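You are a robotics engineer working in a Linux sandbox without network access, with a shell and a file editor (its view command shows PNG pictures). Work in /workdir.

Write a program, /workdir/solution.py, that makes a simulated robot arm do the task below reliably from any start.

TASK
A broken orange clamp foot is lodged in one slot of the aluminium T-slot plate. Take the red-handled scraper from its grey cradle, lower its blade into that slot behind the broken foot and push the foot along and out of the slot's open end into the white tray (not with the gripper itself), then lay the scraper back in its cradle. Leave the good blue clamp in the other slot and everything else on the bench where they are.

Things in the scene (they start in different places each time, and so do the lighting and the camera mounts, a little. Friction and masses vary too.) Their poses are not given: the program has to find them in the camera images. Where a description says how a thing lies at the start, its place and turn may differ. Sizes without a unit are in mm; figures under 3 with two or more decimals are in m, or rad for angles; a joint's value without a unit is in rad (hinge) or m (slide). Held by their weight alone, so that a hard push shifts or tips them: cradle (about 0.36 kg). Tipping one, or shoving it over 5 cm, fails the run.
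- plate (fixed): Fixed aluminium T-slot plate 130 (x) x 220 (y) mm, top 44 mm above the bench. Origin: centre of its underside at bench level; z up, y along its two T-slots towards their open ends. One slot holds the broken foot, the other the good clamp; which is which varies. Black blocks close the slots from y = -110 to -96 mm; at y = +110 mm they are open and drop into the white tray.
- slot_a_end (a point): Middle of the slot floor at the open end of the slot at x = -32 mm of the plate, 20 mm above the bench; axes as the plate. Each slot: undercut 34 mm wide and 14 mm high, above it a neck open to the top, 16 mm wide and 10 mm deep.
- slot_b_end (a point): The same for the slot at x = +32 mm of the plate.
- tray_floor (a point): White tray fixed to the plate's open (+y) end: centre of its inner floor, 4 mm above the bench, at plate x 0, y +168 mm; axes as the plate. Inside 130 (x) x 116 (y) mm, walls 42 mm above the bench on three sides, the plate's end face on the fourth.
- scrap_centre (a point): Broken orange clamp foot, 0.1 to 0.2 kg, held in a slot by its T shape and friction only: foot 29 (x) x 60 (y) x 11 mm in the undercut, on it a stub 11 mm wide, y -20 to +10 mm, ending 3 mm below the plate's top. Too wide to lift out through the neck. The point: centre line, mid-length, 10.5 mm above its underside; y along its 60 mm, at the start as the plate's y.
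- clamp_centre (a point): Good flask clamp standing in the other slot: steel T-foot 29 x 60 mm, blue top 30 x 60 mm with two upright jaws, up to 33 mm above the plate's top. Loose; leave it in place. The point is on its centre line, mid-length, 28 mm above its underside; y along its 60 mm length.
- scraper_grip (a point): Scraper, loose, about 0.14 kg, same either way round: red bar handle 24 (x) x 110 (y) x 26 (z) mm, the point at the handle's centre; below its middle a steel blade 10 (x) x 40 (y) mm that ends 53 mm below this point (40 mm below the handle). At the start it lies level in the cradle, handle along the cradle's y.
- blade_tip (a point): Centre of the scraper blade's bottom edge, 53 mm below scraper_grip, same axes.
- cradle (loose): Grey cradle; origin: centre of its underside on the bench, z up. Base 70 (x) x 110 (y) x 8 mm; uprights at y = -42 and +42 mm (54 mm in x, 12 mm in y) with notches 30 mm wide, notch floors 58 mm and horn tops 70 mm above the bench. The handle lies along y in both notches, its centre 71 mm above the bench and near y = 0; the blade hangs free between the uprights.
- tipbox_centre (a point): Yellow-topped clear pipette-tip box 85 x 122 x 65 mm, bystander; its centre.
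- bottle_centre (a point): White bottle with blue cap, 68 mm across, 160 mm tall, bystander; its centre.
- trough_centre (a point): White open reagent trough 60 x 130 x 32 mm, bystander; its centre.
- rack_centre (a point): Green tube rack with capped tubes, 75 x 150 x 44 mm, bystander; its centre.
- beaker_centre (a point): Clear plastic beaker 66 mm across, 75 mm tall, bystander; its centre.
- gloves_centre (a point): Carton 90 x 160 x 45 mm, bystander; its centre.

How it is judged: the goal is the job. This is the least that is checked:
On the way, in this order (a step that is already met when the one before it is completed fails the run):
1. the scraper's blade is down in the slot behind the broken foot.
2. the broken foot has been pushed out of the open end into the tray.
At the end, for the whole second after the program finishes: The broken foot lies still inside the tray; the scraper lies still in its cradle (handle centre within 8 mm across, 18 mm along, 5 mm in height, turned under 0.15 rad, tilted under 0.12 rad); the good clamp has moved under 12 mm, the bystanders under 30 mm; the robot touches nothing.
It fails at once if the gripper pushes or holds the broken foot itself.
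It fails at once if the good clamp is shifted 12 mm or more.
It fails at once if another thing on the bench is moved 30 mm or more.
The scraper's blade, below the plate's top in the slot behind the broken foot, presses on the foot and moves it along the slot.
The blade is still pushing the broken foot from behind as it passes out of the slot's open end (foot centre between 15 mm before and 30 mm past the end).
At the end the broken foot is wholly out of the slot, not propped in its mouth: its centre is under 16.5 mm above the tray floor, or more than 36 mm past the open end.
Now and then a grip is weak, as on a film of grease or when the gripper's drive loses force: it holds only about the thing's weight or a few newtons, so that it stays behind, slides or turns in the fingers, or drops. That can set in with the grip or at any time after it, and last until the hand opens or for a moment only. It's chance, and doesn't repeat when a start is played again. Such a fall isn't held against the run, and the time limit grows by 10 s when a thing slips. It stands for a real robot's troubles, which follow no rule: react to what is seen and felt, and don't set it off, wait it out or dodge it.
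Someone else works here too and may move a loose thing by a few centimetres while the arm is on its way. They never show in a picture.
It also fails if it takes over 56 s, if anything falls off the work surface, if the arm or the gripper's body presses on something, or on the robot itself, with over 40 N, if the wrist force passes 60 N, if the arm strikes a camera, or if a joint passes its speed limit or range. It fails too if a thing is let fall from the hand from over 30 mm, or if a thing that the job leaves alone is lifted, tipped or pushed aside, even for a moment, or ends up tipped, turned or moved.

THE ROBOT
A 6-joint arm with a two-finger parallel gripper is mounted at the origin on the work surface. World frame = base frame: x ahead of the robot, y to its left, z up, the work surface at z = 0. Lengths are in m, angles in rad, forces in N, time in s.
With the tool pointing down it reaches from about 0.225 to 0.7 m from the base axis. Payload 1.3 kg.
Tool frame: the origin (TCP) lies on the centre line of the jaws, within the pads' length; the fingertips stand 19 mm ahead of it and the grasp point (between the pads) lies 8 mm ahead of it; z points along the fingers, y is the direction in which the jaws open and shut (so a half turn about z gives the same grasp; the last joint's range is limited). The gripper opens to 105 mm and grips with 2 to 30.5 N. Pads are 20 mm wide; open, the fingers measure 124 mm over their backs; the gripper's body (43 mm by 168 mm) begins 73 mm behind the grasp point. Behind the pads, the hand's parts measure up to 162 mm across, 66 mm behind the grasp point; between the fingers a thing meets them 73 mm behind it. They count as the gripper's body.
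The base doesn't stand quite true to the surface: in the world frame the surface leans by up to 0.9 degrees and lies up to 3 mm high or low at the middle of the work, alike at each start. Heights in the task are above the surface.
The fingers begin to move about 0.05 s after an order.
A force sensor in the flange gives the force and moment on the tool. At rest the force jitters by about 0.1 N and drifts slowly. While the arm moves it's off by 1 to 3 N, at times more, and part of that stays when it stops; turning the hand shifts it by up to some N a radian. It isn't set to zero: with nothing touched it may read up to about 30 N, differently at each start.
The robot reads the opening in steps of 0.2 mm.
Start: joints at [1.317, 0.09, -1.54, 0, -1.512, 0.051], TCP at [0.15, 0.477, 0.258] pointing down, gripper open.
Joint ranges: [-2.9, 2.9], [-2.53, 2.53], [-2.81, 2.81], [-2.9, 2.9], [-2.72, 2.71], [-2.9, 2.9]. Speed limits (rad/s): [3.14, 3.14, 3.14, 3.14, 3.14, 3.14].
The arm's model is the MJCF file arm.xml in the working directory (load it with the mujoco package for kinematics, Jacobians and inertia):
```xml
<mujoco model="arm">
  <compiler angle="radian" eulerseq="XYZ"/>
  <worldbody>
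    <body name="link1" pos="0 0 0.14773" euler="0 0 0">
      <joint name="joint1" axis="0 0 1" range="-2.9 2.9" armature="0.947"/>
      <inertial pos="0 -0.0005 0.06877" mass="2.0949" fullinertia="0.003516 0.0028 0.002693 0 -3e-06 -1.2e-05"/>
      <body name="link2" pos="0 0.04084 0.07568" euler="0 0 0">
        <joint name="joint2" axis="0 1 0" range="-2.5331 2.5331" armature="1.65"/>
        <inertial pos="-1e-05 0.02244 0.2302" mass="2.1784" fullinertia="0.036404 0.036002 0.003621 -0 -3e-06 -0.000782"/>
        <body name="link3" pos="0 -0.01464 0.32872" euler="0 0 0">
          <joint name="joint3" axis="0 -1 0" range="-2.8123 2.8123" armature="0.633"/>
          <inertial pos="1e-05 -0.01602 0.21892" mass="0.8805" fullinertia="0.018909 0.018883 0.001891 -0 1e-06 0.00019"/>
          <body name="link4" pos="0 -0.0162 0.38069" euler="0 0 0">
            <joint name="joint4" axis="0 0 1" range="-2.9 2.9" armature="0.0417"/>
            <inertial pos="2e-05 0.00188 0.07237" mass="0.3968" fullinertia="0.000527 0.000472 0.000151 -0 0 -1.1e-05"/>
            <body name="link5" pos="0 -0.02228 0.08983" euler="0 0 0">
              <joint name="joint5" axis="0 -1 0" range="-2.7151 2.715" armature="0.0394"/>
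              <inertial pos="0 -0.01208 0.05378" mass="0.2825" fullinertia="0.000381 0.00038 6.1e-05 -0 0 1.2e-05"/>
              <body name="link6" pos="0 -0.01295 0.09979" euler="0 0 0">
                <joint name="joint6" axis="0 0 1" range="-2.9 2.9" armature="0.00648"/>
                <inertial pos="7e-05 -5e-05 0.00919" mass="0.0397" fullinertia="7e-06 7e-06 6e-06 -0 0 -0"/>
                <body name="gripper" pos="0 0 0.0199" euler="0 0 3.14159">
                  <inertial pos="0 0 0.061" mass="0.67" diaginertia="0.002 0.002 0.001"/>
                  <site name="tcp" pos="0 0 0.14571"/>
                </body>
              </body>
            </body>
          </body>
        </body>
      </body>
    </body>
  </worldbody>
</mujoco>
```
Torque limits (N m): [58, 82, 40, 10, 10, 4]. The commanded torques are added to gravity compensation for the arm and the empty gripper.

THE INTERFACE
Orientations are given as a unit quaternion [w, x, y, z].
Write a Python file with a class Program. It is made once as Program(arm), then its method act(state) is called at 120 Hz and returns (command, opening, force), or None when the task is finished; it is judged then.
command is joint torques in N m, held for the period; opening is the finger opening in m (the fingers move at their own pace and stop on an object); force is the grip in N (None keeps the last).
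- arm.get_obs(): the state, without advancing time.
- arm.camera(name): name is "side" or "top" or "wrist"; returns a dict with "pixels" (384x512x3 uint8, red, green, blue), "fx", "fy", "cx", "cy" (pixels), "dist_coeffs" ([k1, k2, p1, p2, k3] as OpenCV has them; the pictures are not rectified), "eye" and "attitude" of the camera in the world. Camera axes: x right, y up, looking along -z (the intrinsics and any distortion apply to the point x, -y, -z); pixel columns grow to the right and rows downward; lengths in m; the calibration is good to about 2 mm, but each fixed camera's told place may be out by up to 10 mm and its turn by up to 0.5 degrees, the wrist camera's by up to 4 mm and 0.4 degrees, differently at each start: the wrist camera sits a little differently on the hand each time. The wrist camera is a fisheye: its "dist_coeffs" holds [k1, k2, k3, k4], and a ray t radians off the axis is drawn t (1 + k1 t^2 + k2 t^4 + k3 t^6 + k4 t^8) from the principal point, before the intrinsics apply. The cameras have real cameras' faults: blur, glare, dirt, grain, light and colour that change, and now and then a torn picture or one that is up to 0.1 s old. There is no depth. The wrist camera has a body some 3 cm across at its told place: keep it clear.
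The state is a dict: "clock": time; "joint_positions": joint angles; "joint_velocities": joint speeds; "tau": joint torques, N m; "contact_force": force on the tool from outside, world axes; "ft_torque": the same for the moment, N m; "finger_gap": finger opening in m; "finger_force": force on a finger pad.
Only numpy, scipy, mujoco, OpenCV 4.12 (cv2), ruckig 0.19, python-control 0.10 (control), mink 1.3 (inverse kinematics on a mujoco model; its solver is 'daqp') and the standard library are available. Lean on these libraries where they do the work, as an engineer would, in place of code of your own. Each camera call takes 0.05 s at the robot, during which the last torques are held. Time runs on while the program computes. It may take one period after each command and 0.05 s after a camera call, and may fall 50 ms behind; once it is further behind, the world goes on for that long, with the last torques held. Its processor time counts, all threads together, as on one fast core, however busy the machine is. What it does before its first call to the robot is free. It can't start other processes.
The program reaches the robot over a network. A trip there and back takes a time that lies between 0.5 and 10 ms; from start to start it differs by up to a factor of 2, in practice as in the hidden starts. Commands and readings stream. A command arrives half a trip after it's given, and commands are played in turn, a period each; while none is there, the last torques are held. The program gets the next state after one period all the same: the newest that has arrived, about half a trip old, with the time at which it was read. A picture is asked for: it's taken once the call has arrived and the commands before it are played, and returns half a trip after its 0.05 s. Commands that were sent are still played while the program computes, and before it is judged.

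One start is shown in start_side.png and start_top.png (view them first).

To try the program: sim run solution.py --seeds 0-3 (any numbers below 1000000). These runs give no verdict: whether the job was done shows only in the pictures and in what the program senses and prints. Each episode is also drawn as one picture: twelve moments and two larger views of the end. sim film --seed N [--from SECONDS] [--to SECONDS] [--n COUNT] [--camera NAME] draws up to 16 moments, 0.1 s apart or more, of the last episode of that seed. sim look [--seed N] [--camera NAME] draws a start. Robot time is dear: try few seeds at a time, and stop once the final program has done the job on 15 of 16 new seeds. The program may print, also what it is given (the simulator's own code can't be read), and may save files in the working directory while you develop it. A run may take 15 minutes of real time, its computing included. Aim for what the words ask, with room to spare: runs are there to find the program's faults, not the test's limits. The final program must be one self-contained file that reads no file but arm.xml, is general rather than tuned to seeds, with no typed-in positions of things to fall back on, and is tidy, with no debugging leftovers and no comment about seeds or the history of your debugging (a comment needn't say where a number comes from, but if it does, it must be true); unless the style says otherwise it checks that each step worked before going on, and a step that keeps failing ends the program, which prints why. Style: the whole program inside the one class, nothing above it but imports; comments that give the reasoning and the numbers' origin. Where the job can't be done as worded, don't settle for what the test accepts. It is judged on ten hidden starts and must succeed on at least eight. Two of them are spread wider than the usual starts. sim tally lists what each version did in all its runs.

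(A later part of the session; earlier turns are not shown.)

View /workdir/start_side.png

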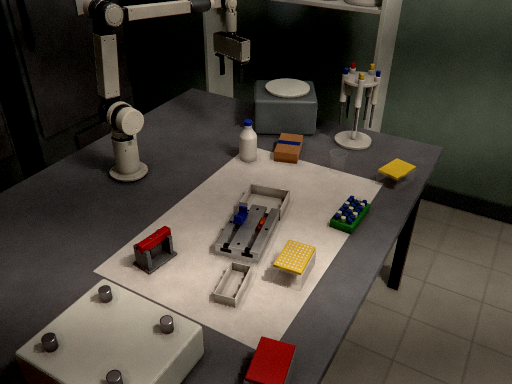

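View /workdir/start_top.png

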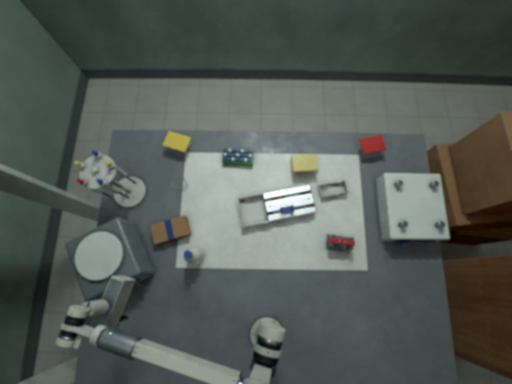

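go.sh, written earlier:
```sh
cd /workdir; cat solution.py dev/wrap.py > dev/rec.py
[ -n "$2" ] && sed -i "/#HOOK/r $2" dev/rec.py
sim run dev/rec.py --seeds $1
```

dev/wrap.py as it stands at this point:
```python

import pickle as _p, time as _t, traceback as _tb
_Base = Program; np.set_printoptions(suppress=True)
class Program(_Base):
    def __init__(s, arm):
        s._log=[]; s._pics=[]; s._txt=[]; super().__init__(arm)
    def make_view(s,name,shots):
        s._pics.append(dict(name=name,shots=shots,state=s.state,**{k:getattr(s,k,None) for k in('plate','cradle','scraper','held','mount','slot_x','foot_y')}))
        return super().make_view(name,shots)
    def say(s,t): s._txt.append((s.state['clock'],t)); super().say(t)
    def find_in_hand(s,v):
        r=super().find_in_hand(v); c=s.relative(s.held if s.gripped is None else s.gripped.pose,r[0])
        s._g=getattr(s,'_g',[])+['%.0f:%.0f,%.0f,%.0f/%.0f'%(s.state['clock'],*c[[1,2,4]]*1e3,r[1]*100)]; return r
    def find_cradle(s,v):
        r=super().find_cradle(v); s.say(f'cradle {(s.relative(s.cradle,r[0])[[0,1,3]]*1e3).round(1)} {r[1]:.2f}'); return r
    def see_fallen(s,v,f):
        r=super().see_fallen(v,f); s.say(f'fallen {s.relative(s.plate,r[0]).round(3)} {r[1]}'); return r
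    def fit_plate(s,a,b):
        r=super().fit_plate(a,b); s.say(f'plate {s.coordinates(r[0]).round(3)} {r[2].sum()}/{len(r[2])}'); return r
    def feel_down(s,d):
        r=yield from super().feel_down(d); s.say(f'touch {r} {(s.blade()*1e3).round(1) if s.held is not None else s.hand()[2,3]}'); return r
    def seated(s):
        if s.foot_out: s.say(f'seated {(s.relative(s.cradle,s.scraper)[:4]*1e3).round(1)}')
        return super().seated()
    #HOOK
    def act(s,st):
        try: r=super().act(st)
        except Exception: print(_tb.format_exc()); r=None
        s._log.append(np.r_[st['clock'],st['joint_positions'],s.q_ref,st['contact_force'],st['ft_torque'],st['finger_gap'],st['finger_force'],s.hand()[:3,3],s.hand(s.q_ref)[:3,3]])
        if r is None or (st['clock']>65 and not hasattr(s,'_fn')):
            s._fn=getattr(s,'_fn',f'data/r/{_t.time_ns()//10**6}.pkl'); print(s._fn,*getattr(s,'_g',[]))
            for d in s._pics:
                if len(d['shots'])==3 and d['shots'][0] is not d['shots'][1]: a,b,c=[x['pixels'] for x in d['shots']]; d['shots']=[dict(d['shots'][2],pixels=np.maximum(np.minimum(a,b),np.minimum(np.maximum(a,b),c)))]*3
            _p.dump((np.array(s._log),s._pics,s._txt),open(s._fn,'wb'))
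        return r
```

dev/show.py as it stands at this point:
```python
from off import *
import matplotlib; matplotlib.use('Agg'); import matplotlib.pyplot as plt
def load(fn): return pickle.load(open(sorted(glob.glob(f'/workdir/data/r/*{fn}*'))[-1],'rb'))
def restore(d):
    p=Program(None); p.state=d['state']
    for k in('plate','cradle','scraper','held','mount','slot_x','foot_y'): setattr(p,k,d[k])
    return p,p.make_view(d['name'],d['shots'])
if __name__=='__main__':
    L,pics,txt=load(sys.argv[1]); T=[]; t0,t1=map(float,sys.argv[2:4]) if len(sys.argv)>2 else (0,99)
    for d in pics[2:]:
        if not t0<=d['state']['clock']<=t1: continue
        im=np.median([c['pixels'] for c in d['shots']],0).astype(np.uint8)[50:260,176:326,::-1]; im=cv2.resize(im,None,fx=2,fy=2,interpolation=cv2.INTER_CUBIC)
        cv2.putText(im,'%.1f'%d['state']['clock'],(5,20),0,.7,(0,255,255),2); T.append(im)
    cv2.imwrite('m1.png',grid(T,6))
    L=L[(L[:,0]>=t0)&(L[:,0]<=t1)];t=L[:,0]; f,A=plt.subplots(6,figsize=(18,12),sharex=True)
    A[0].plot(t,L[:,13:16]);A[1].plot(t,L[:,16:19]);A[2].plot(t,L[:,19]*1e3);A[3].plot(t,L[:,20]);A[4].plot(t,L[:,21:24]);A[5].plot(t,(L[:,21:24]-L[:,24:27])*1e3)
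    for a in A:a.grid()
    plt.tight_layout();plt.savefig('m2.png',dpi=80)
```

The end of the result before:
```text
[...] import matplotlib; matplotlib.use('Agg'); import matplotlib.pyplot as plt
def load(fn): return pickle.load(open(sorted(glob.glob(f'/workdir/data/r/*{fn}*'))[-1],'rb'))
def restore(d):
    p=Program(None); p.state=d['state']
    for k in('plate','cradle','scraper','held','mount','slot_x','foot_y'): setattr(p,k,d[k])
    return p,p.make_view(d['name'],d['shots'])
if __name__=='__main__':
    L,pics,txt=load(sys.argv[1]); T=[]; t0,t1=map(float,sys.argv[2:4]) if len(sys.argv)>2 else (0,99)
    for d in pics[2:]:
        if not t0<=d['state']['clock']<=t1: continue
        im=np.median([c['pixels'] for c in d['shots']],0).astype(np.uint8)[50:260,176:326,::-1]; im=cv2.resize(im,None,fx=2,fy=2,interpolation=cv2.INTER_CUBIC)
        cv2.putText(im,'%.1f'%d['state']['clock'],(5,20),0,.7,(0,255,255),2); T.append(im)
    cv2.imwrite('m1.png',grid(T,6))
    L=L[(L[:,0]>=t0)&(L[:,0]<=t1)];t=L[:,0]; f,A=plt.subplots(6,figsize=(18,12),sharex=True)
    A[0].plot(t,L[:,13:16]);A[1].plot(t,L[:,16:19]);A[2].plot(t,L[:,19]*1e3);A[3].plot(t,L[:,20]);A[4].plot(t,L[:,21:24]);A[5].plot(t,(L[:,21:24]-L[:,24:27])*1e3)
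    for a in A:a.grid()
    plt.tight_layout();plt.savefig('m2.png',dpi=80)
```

```bash
cd /workdir; ls data/r | wc -l; ls -t data/r | head -2; sed -i "s/st\['clock'\]>65 and/st['clock']>54.5 and/" dev/wrap.py; cat dev/off.py; bash dev/go.sh 204 | tail -8
```

```text
34
1799217124456.pkl
1799217123824.pkl
import sys,time; sys.path[:0]=['/workdir','/workdir/dev']
from lib import *
from solution import Program
np.set_printoptions(precision=4,suppress=True,linewidth=200)
def draw(p,v,shots,items,box=(30,270,156,356),k=3):
    im=np.median([c['pixels'] for c in shots],0).astype(np.uint8)[...,::-1].copy(); im[v.clear<.5]=im[v.clear<.5]*.75
    im=cv2.resize(im,None,fx=k,fy=k,interpolation=cv2.INTER_CUBIC)
    for pose,boxes,col in items:
        for u in p.project(v,p.apply(pose,p.contour(v,pose,boxes)[0])): cv2.circle(im,tuple(np.round((u+.5)*k-.5).astype(int).tolist()),1,col,-1)
    return im[box[0]*k:box[1]*k,box[2]*k:box[3]*k]
     34.8 s  touch True [ -42.6 -353.4   32.8]
     35.8 s  touch True [ -37.2 -352.1   33.4]
     38.0 s  cradle [-3.2  0.1 86.3] 0.66
     38.0 s  seated [  3.   -3.1  71.  -80.8]
     38.0 s  the scraper is in its cradle, +3.0 mm across, -3.1 mm along
    data/r/1799217456741.pkl 10:-2,-4,-8/96 11:-1,-0,-24/98 13:1,-2,-7/96 16:2,-2,29/97 18:2,-2,28/97 20:1,-2,17/96 21:2,-1,39/97 22:1,-3,-18/97 24:1,-3,28/85 30:1,-2,24/86 31:1,-3,27/83
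seed 204 drawn, picture: /workdir/pics/film_73_204.png
1 run
```

```bash
cd /workdir; cat > dev/t13.py <<'E'
from show import *
L,pics,txt=load(sys.argv[1]);T=[]
for t,s in txt:
    print(round(t,1),s)
    if not s.startswith('cradle ['): continue
    d=min(pics,key=lambda d:abs(d['state']['clock']-t)); p,v=restore(d)
    if p.cradle is None: p.see_scraper(v); p.cradle=p.bench_frame(p.scraper); C0=p.cradle
    if p.held is not None: p.hide_scraper(v)
    c,sup=p.find_cradle(v)
    u=p.project(v,c[:3,3]+[0,0,.04]).astype(int); box=(u[1]-40,u[1]+40,u[0]-30,u[0]+30)
    T+= [draw(p,v,d['shots'],it,box,6) for it in ([],[(c,p.CRADLE,(0,255,255))],[(C0,p.CRADLE,(0,255,0))])]
cv2.imwrite('m1.png',grid(T,6))
E
PYTHONPATH=dev python dev/t13.py 456741
```

View /workdir/m1.png

```text
Traceback (most recent call last):
  File "/workdir/dev/t13.py", line 1, in <module>
    from show import *
  File "/workdir/dev/show.py", line 1, in <module>
    from off import *
  File "/workdir/dev/off.py", line 2, in <module>
    from lib import *
  File "/workdir/dev/lib.py", line 1, in <module>
    import pickle,numpy as np,cv2,glob
ModuleNotFoundError: No module named 'cv2'
```

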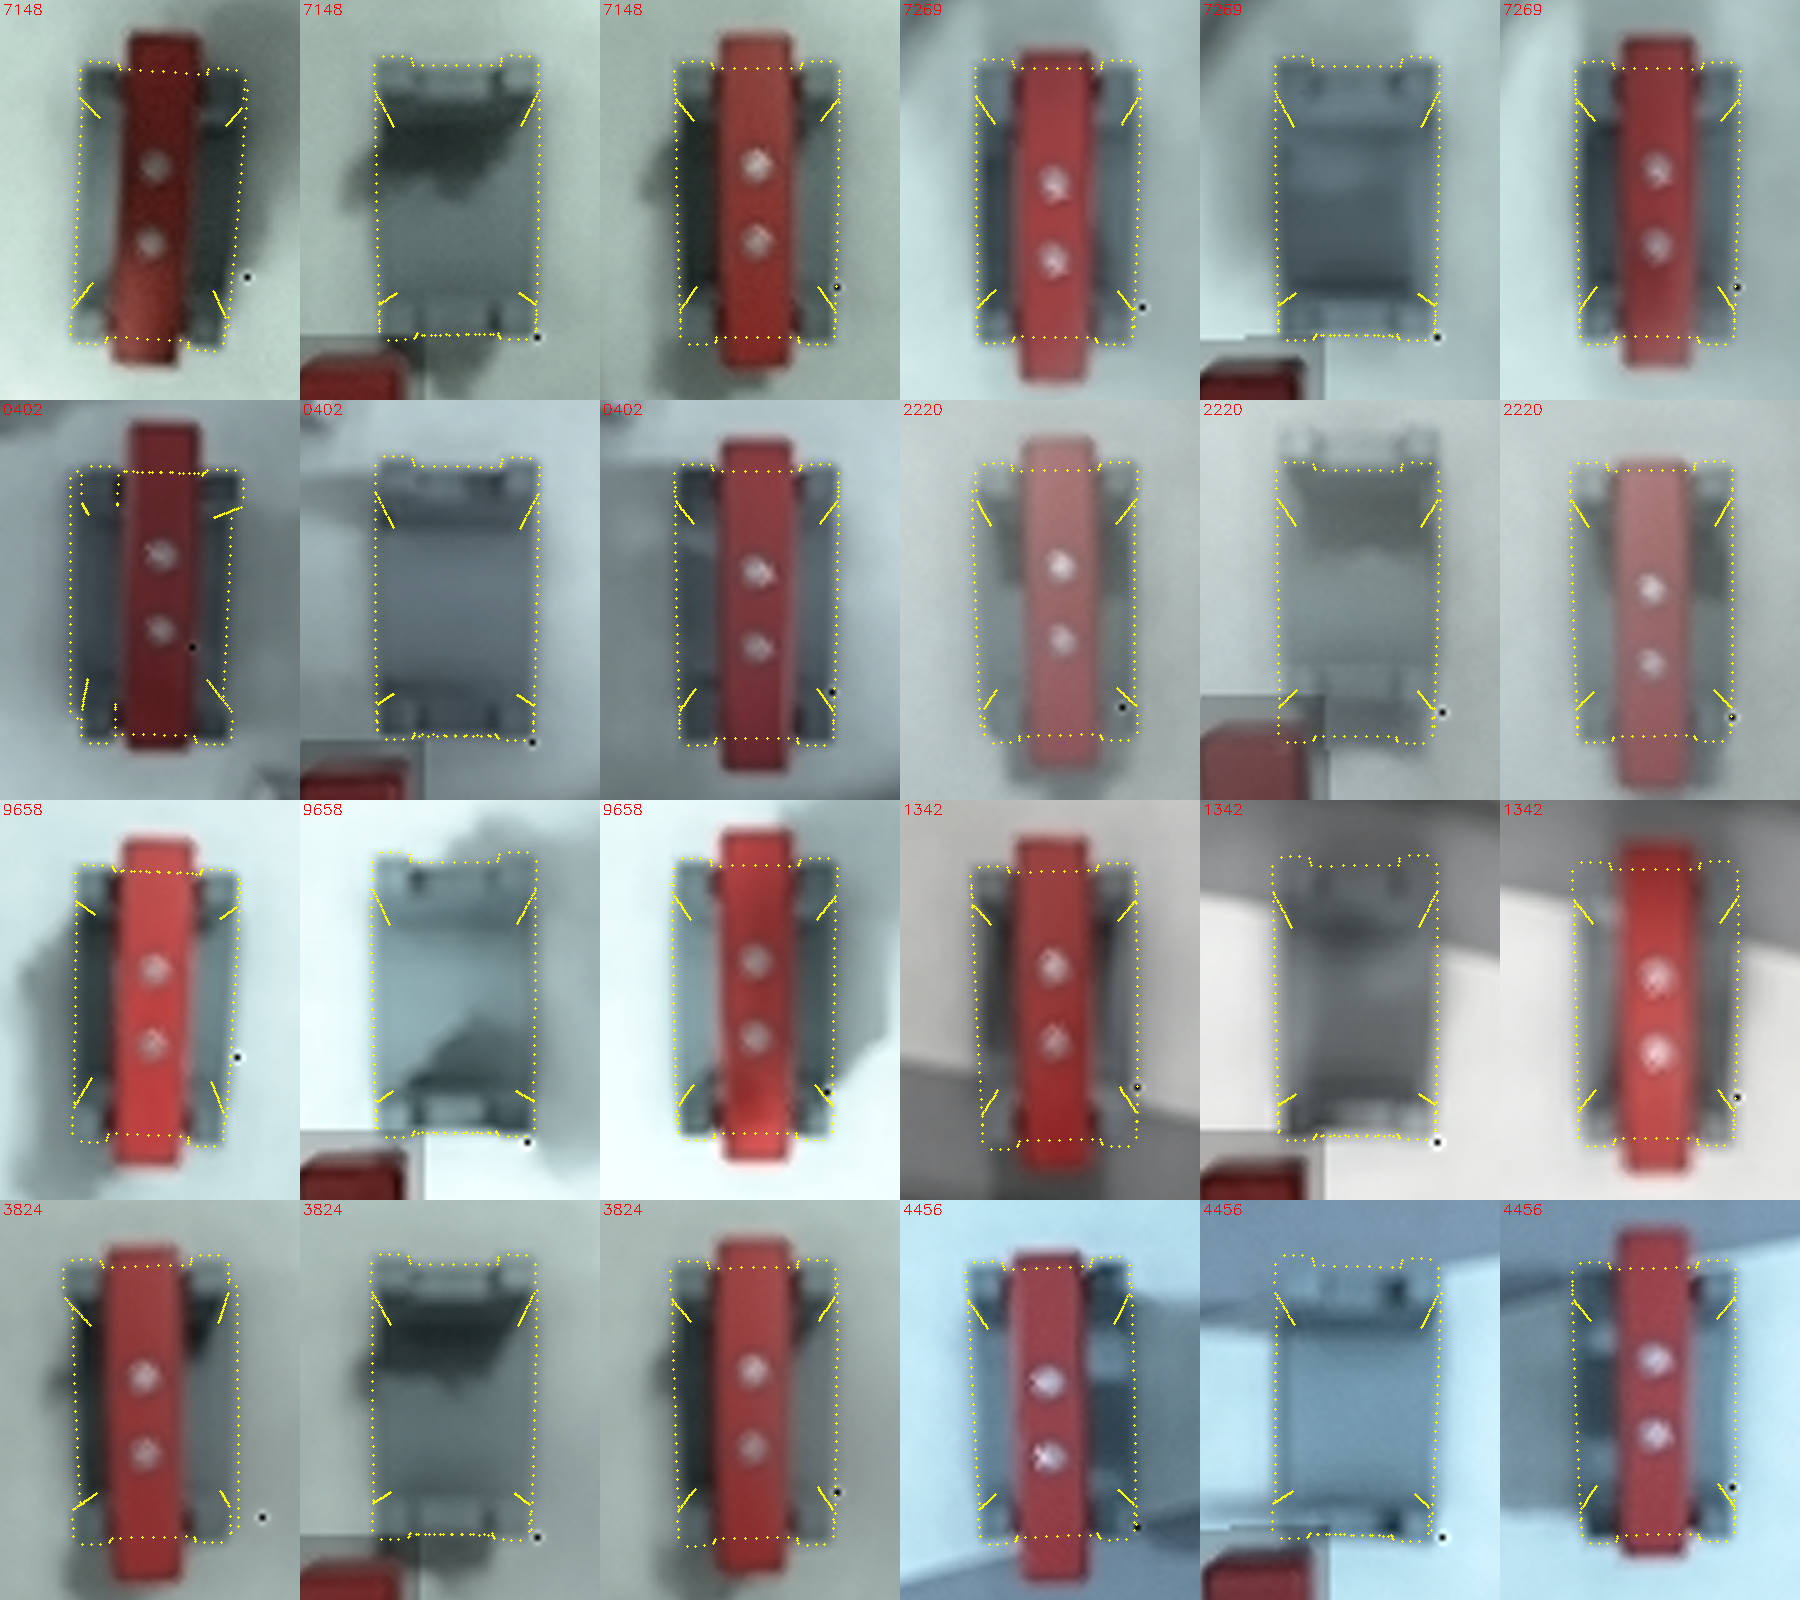

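```bash
cd /workdir; python dev/t13.py 456741
```

View /workdir/m1.png

```text
5.8 plate [ 0.635 -0.078 -0.002 -0.133  0.006  0.001] 8/8
5.8 the foot is at x -32, y +8 mm on the plate
7.4 cradle [ 0.9 -2.4 28. ] 0.55
14.8 touch True [-31.8 -54.2  24.3]
21.4 the foot is in the tray, centre 46 mm past the end
24.3 cradle [   4.9    0.  -126.5] 0.58
27.0 touch True [ -40.1 -353.1   32.8]
28.0 touch True [ -43.  -353.3   32.8]
29.0 touch True [ -37.7 -352.1   33.5]
31.2 cradle [-0.8  0.3 20.5] 0.56
33.9 touch True [ -39.6 -353.1   32.8]
34.8 touch True [ -42.6 -353.4   32.8]
35.8 touch True [ -37.2 -352.1   33.4]
38.0 cradle [-3.2  0.1 86.3] 0.66
38.0 seated [  3.   -3.1  71.  -80.8]
38.0 the scraper is in its cradle, +3.0 mm across, -3.1 mm along
```

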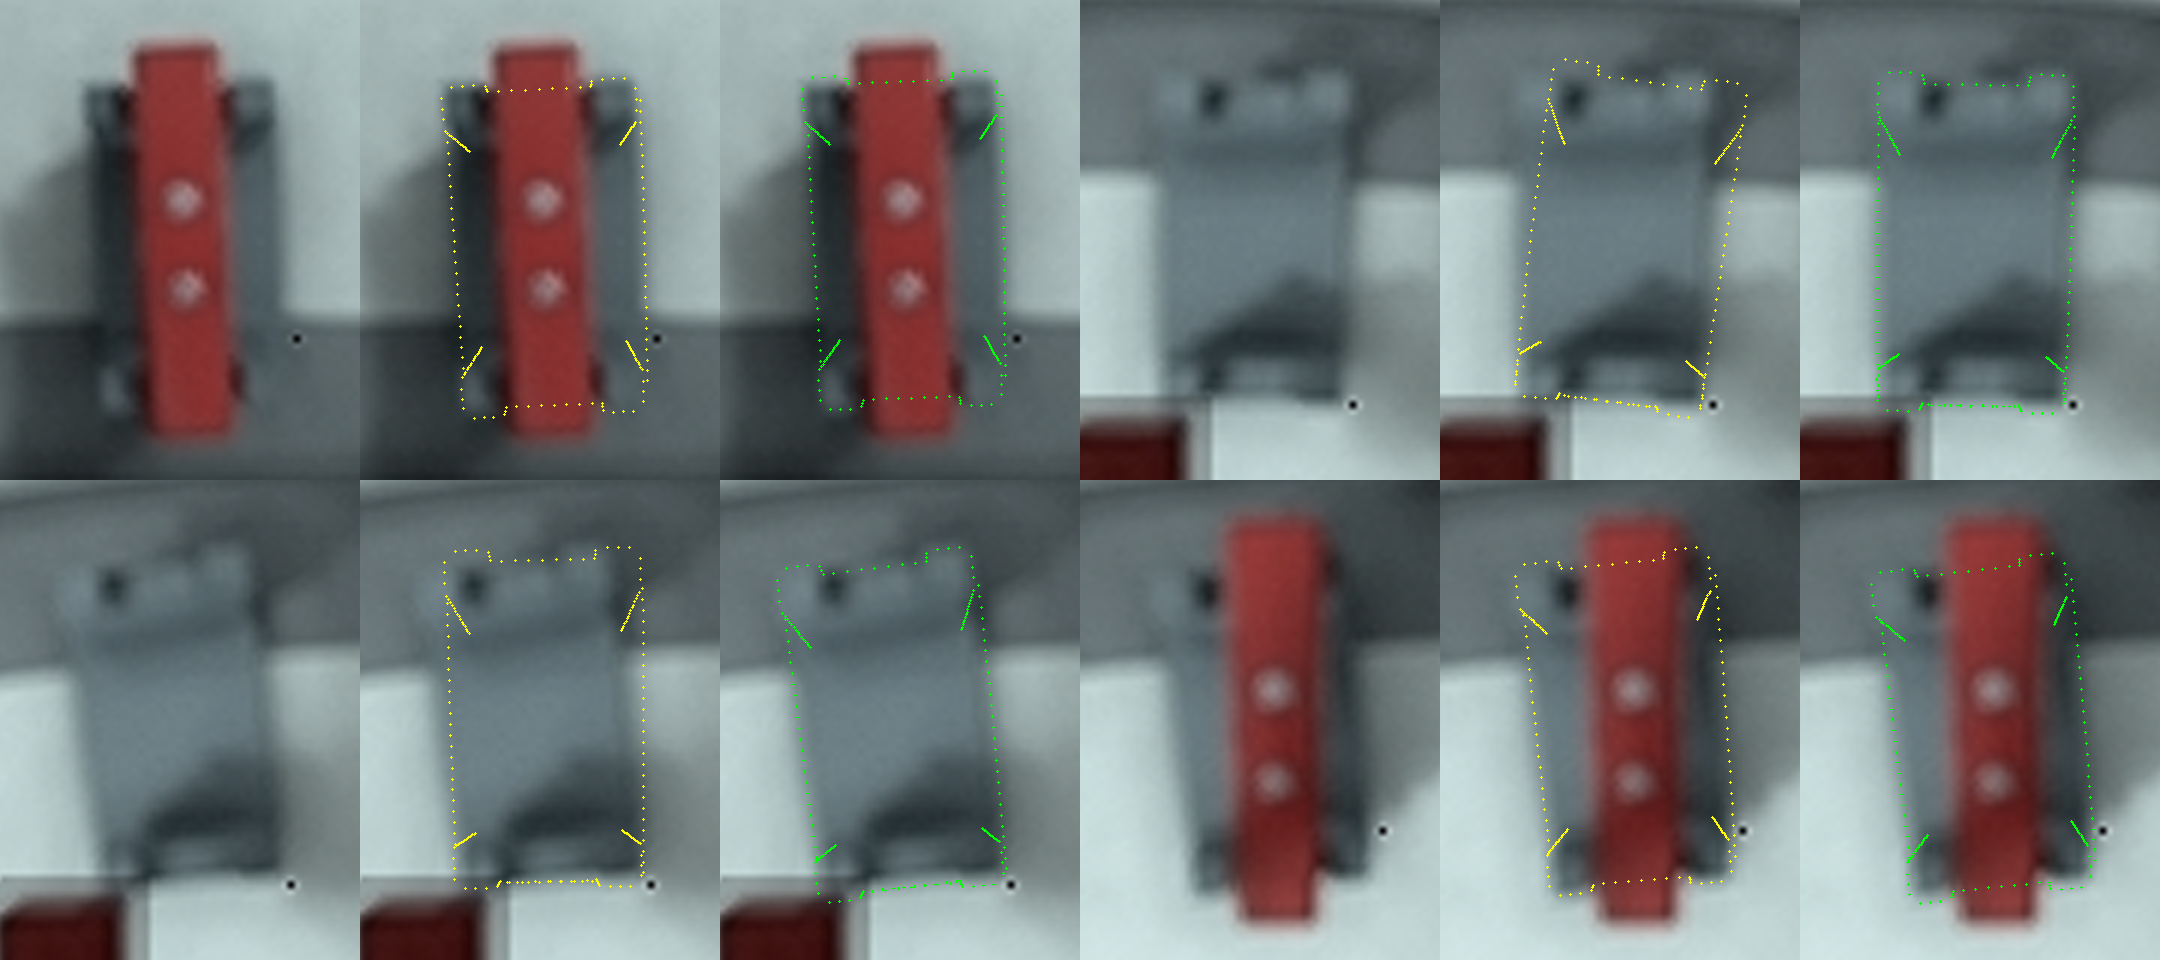

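```bash
cd /workdir; cat > dev/cr.py <<'E'
from show import *
def cases():
    out=[]
    for fn in sorted(glob.glob('/workdir/data/r/*')):
        L,pics,txt=pickle.load(open(fn,'rb'))
        for t,s in txt:
            if not s.startswith('cradle ['): continue
            d=min(pics,key=lambda d:abs(d['state']['clock']-t)); out.append((fn[-8:-4],round(t,1),d))
    return out
if __name__=='__main__':
    C=cases(); pickle.dump(C,open('data/cr.pkl','wb')); print(len(C)); T=[]
    for id,t,d in C:
        if d['held'] is None: continue
        p,v=restore(d); u=p.project(v,p.cradle[:3,3]+[0,0,.04]).astype(int)
        im=np.median([c['pixels'] for c in d['shots']],0).astype(np.float32)[u[1]-45:u[1]+45,u[0]-35:u[0]+35]
        g=cv2.GaussianBlur(im,(0,0),.7); c=np.log((g[...,2]+8)/(g[...,0]+8)); c=c-np.median(c)
        a=cv2.resize(im[...,::-1].astype(np.uint8),None,fx=2.5,fy=2.5); b=cv2.cvtColor(cv2.resize(np.clip(100+c*700,0,255).astype(np.uint8),None,fx=2.5,fy=2.5),cv2.COLOR_GRAY2BGR)
        cv2.putText(a,f'{id} {t}',(2,14),0,.5,(0,0,255),1); T+=[a,b]
    cv2.imwrite('m1.png',grid(T,10))
E
python dev/cr.py
```

View /workdir/m1.png

```text
64
```

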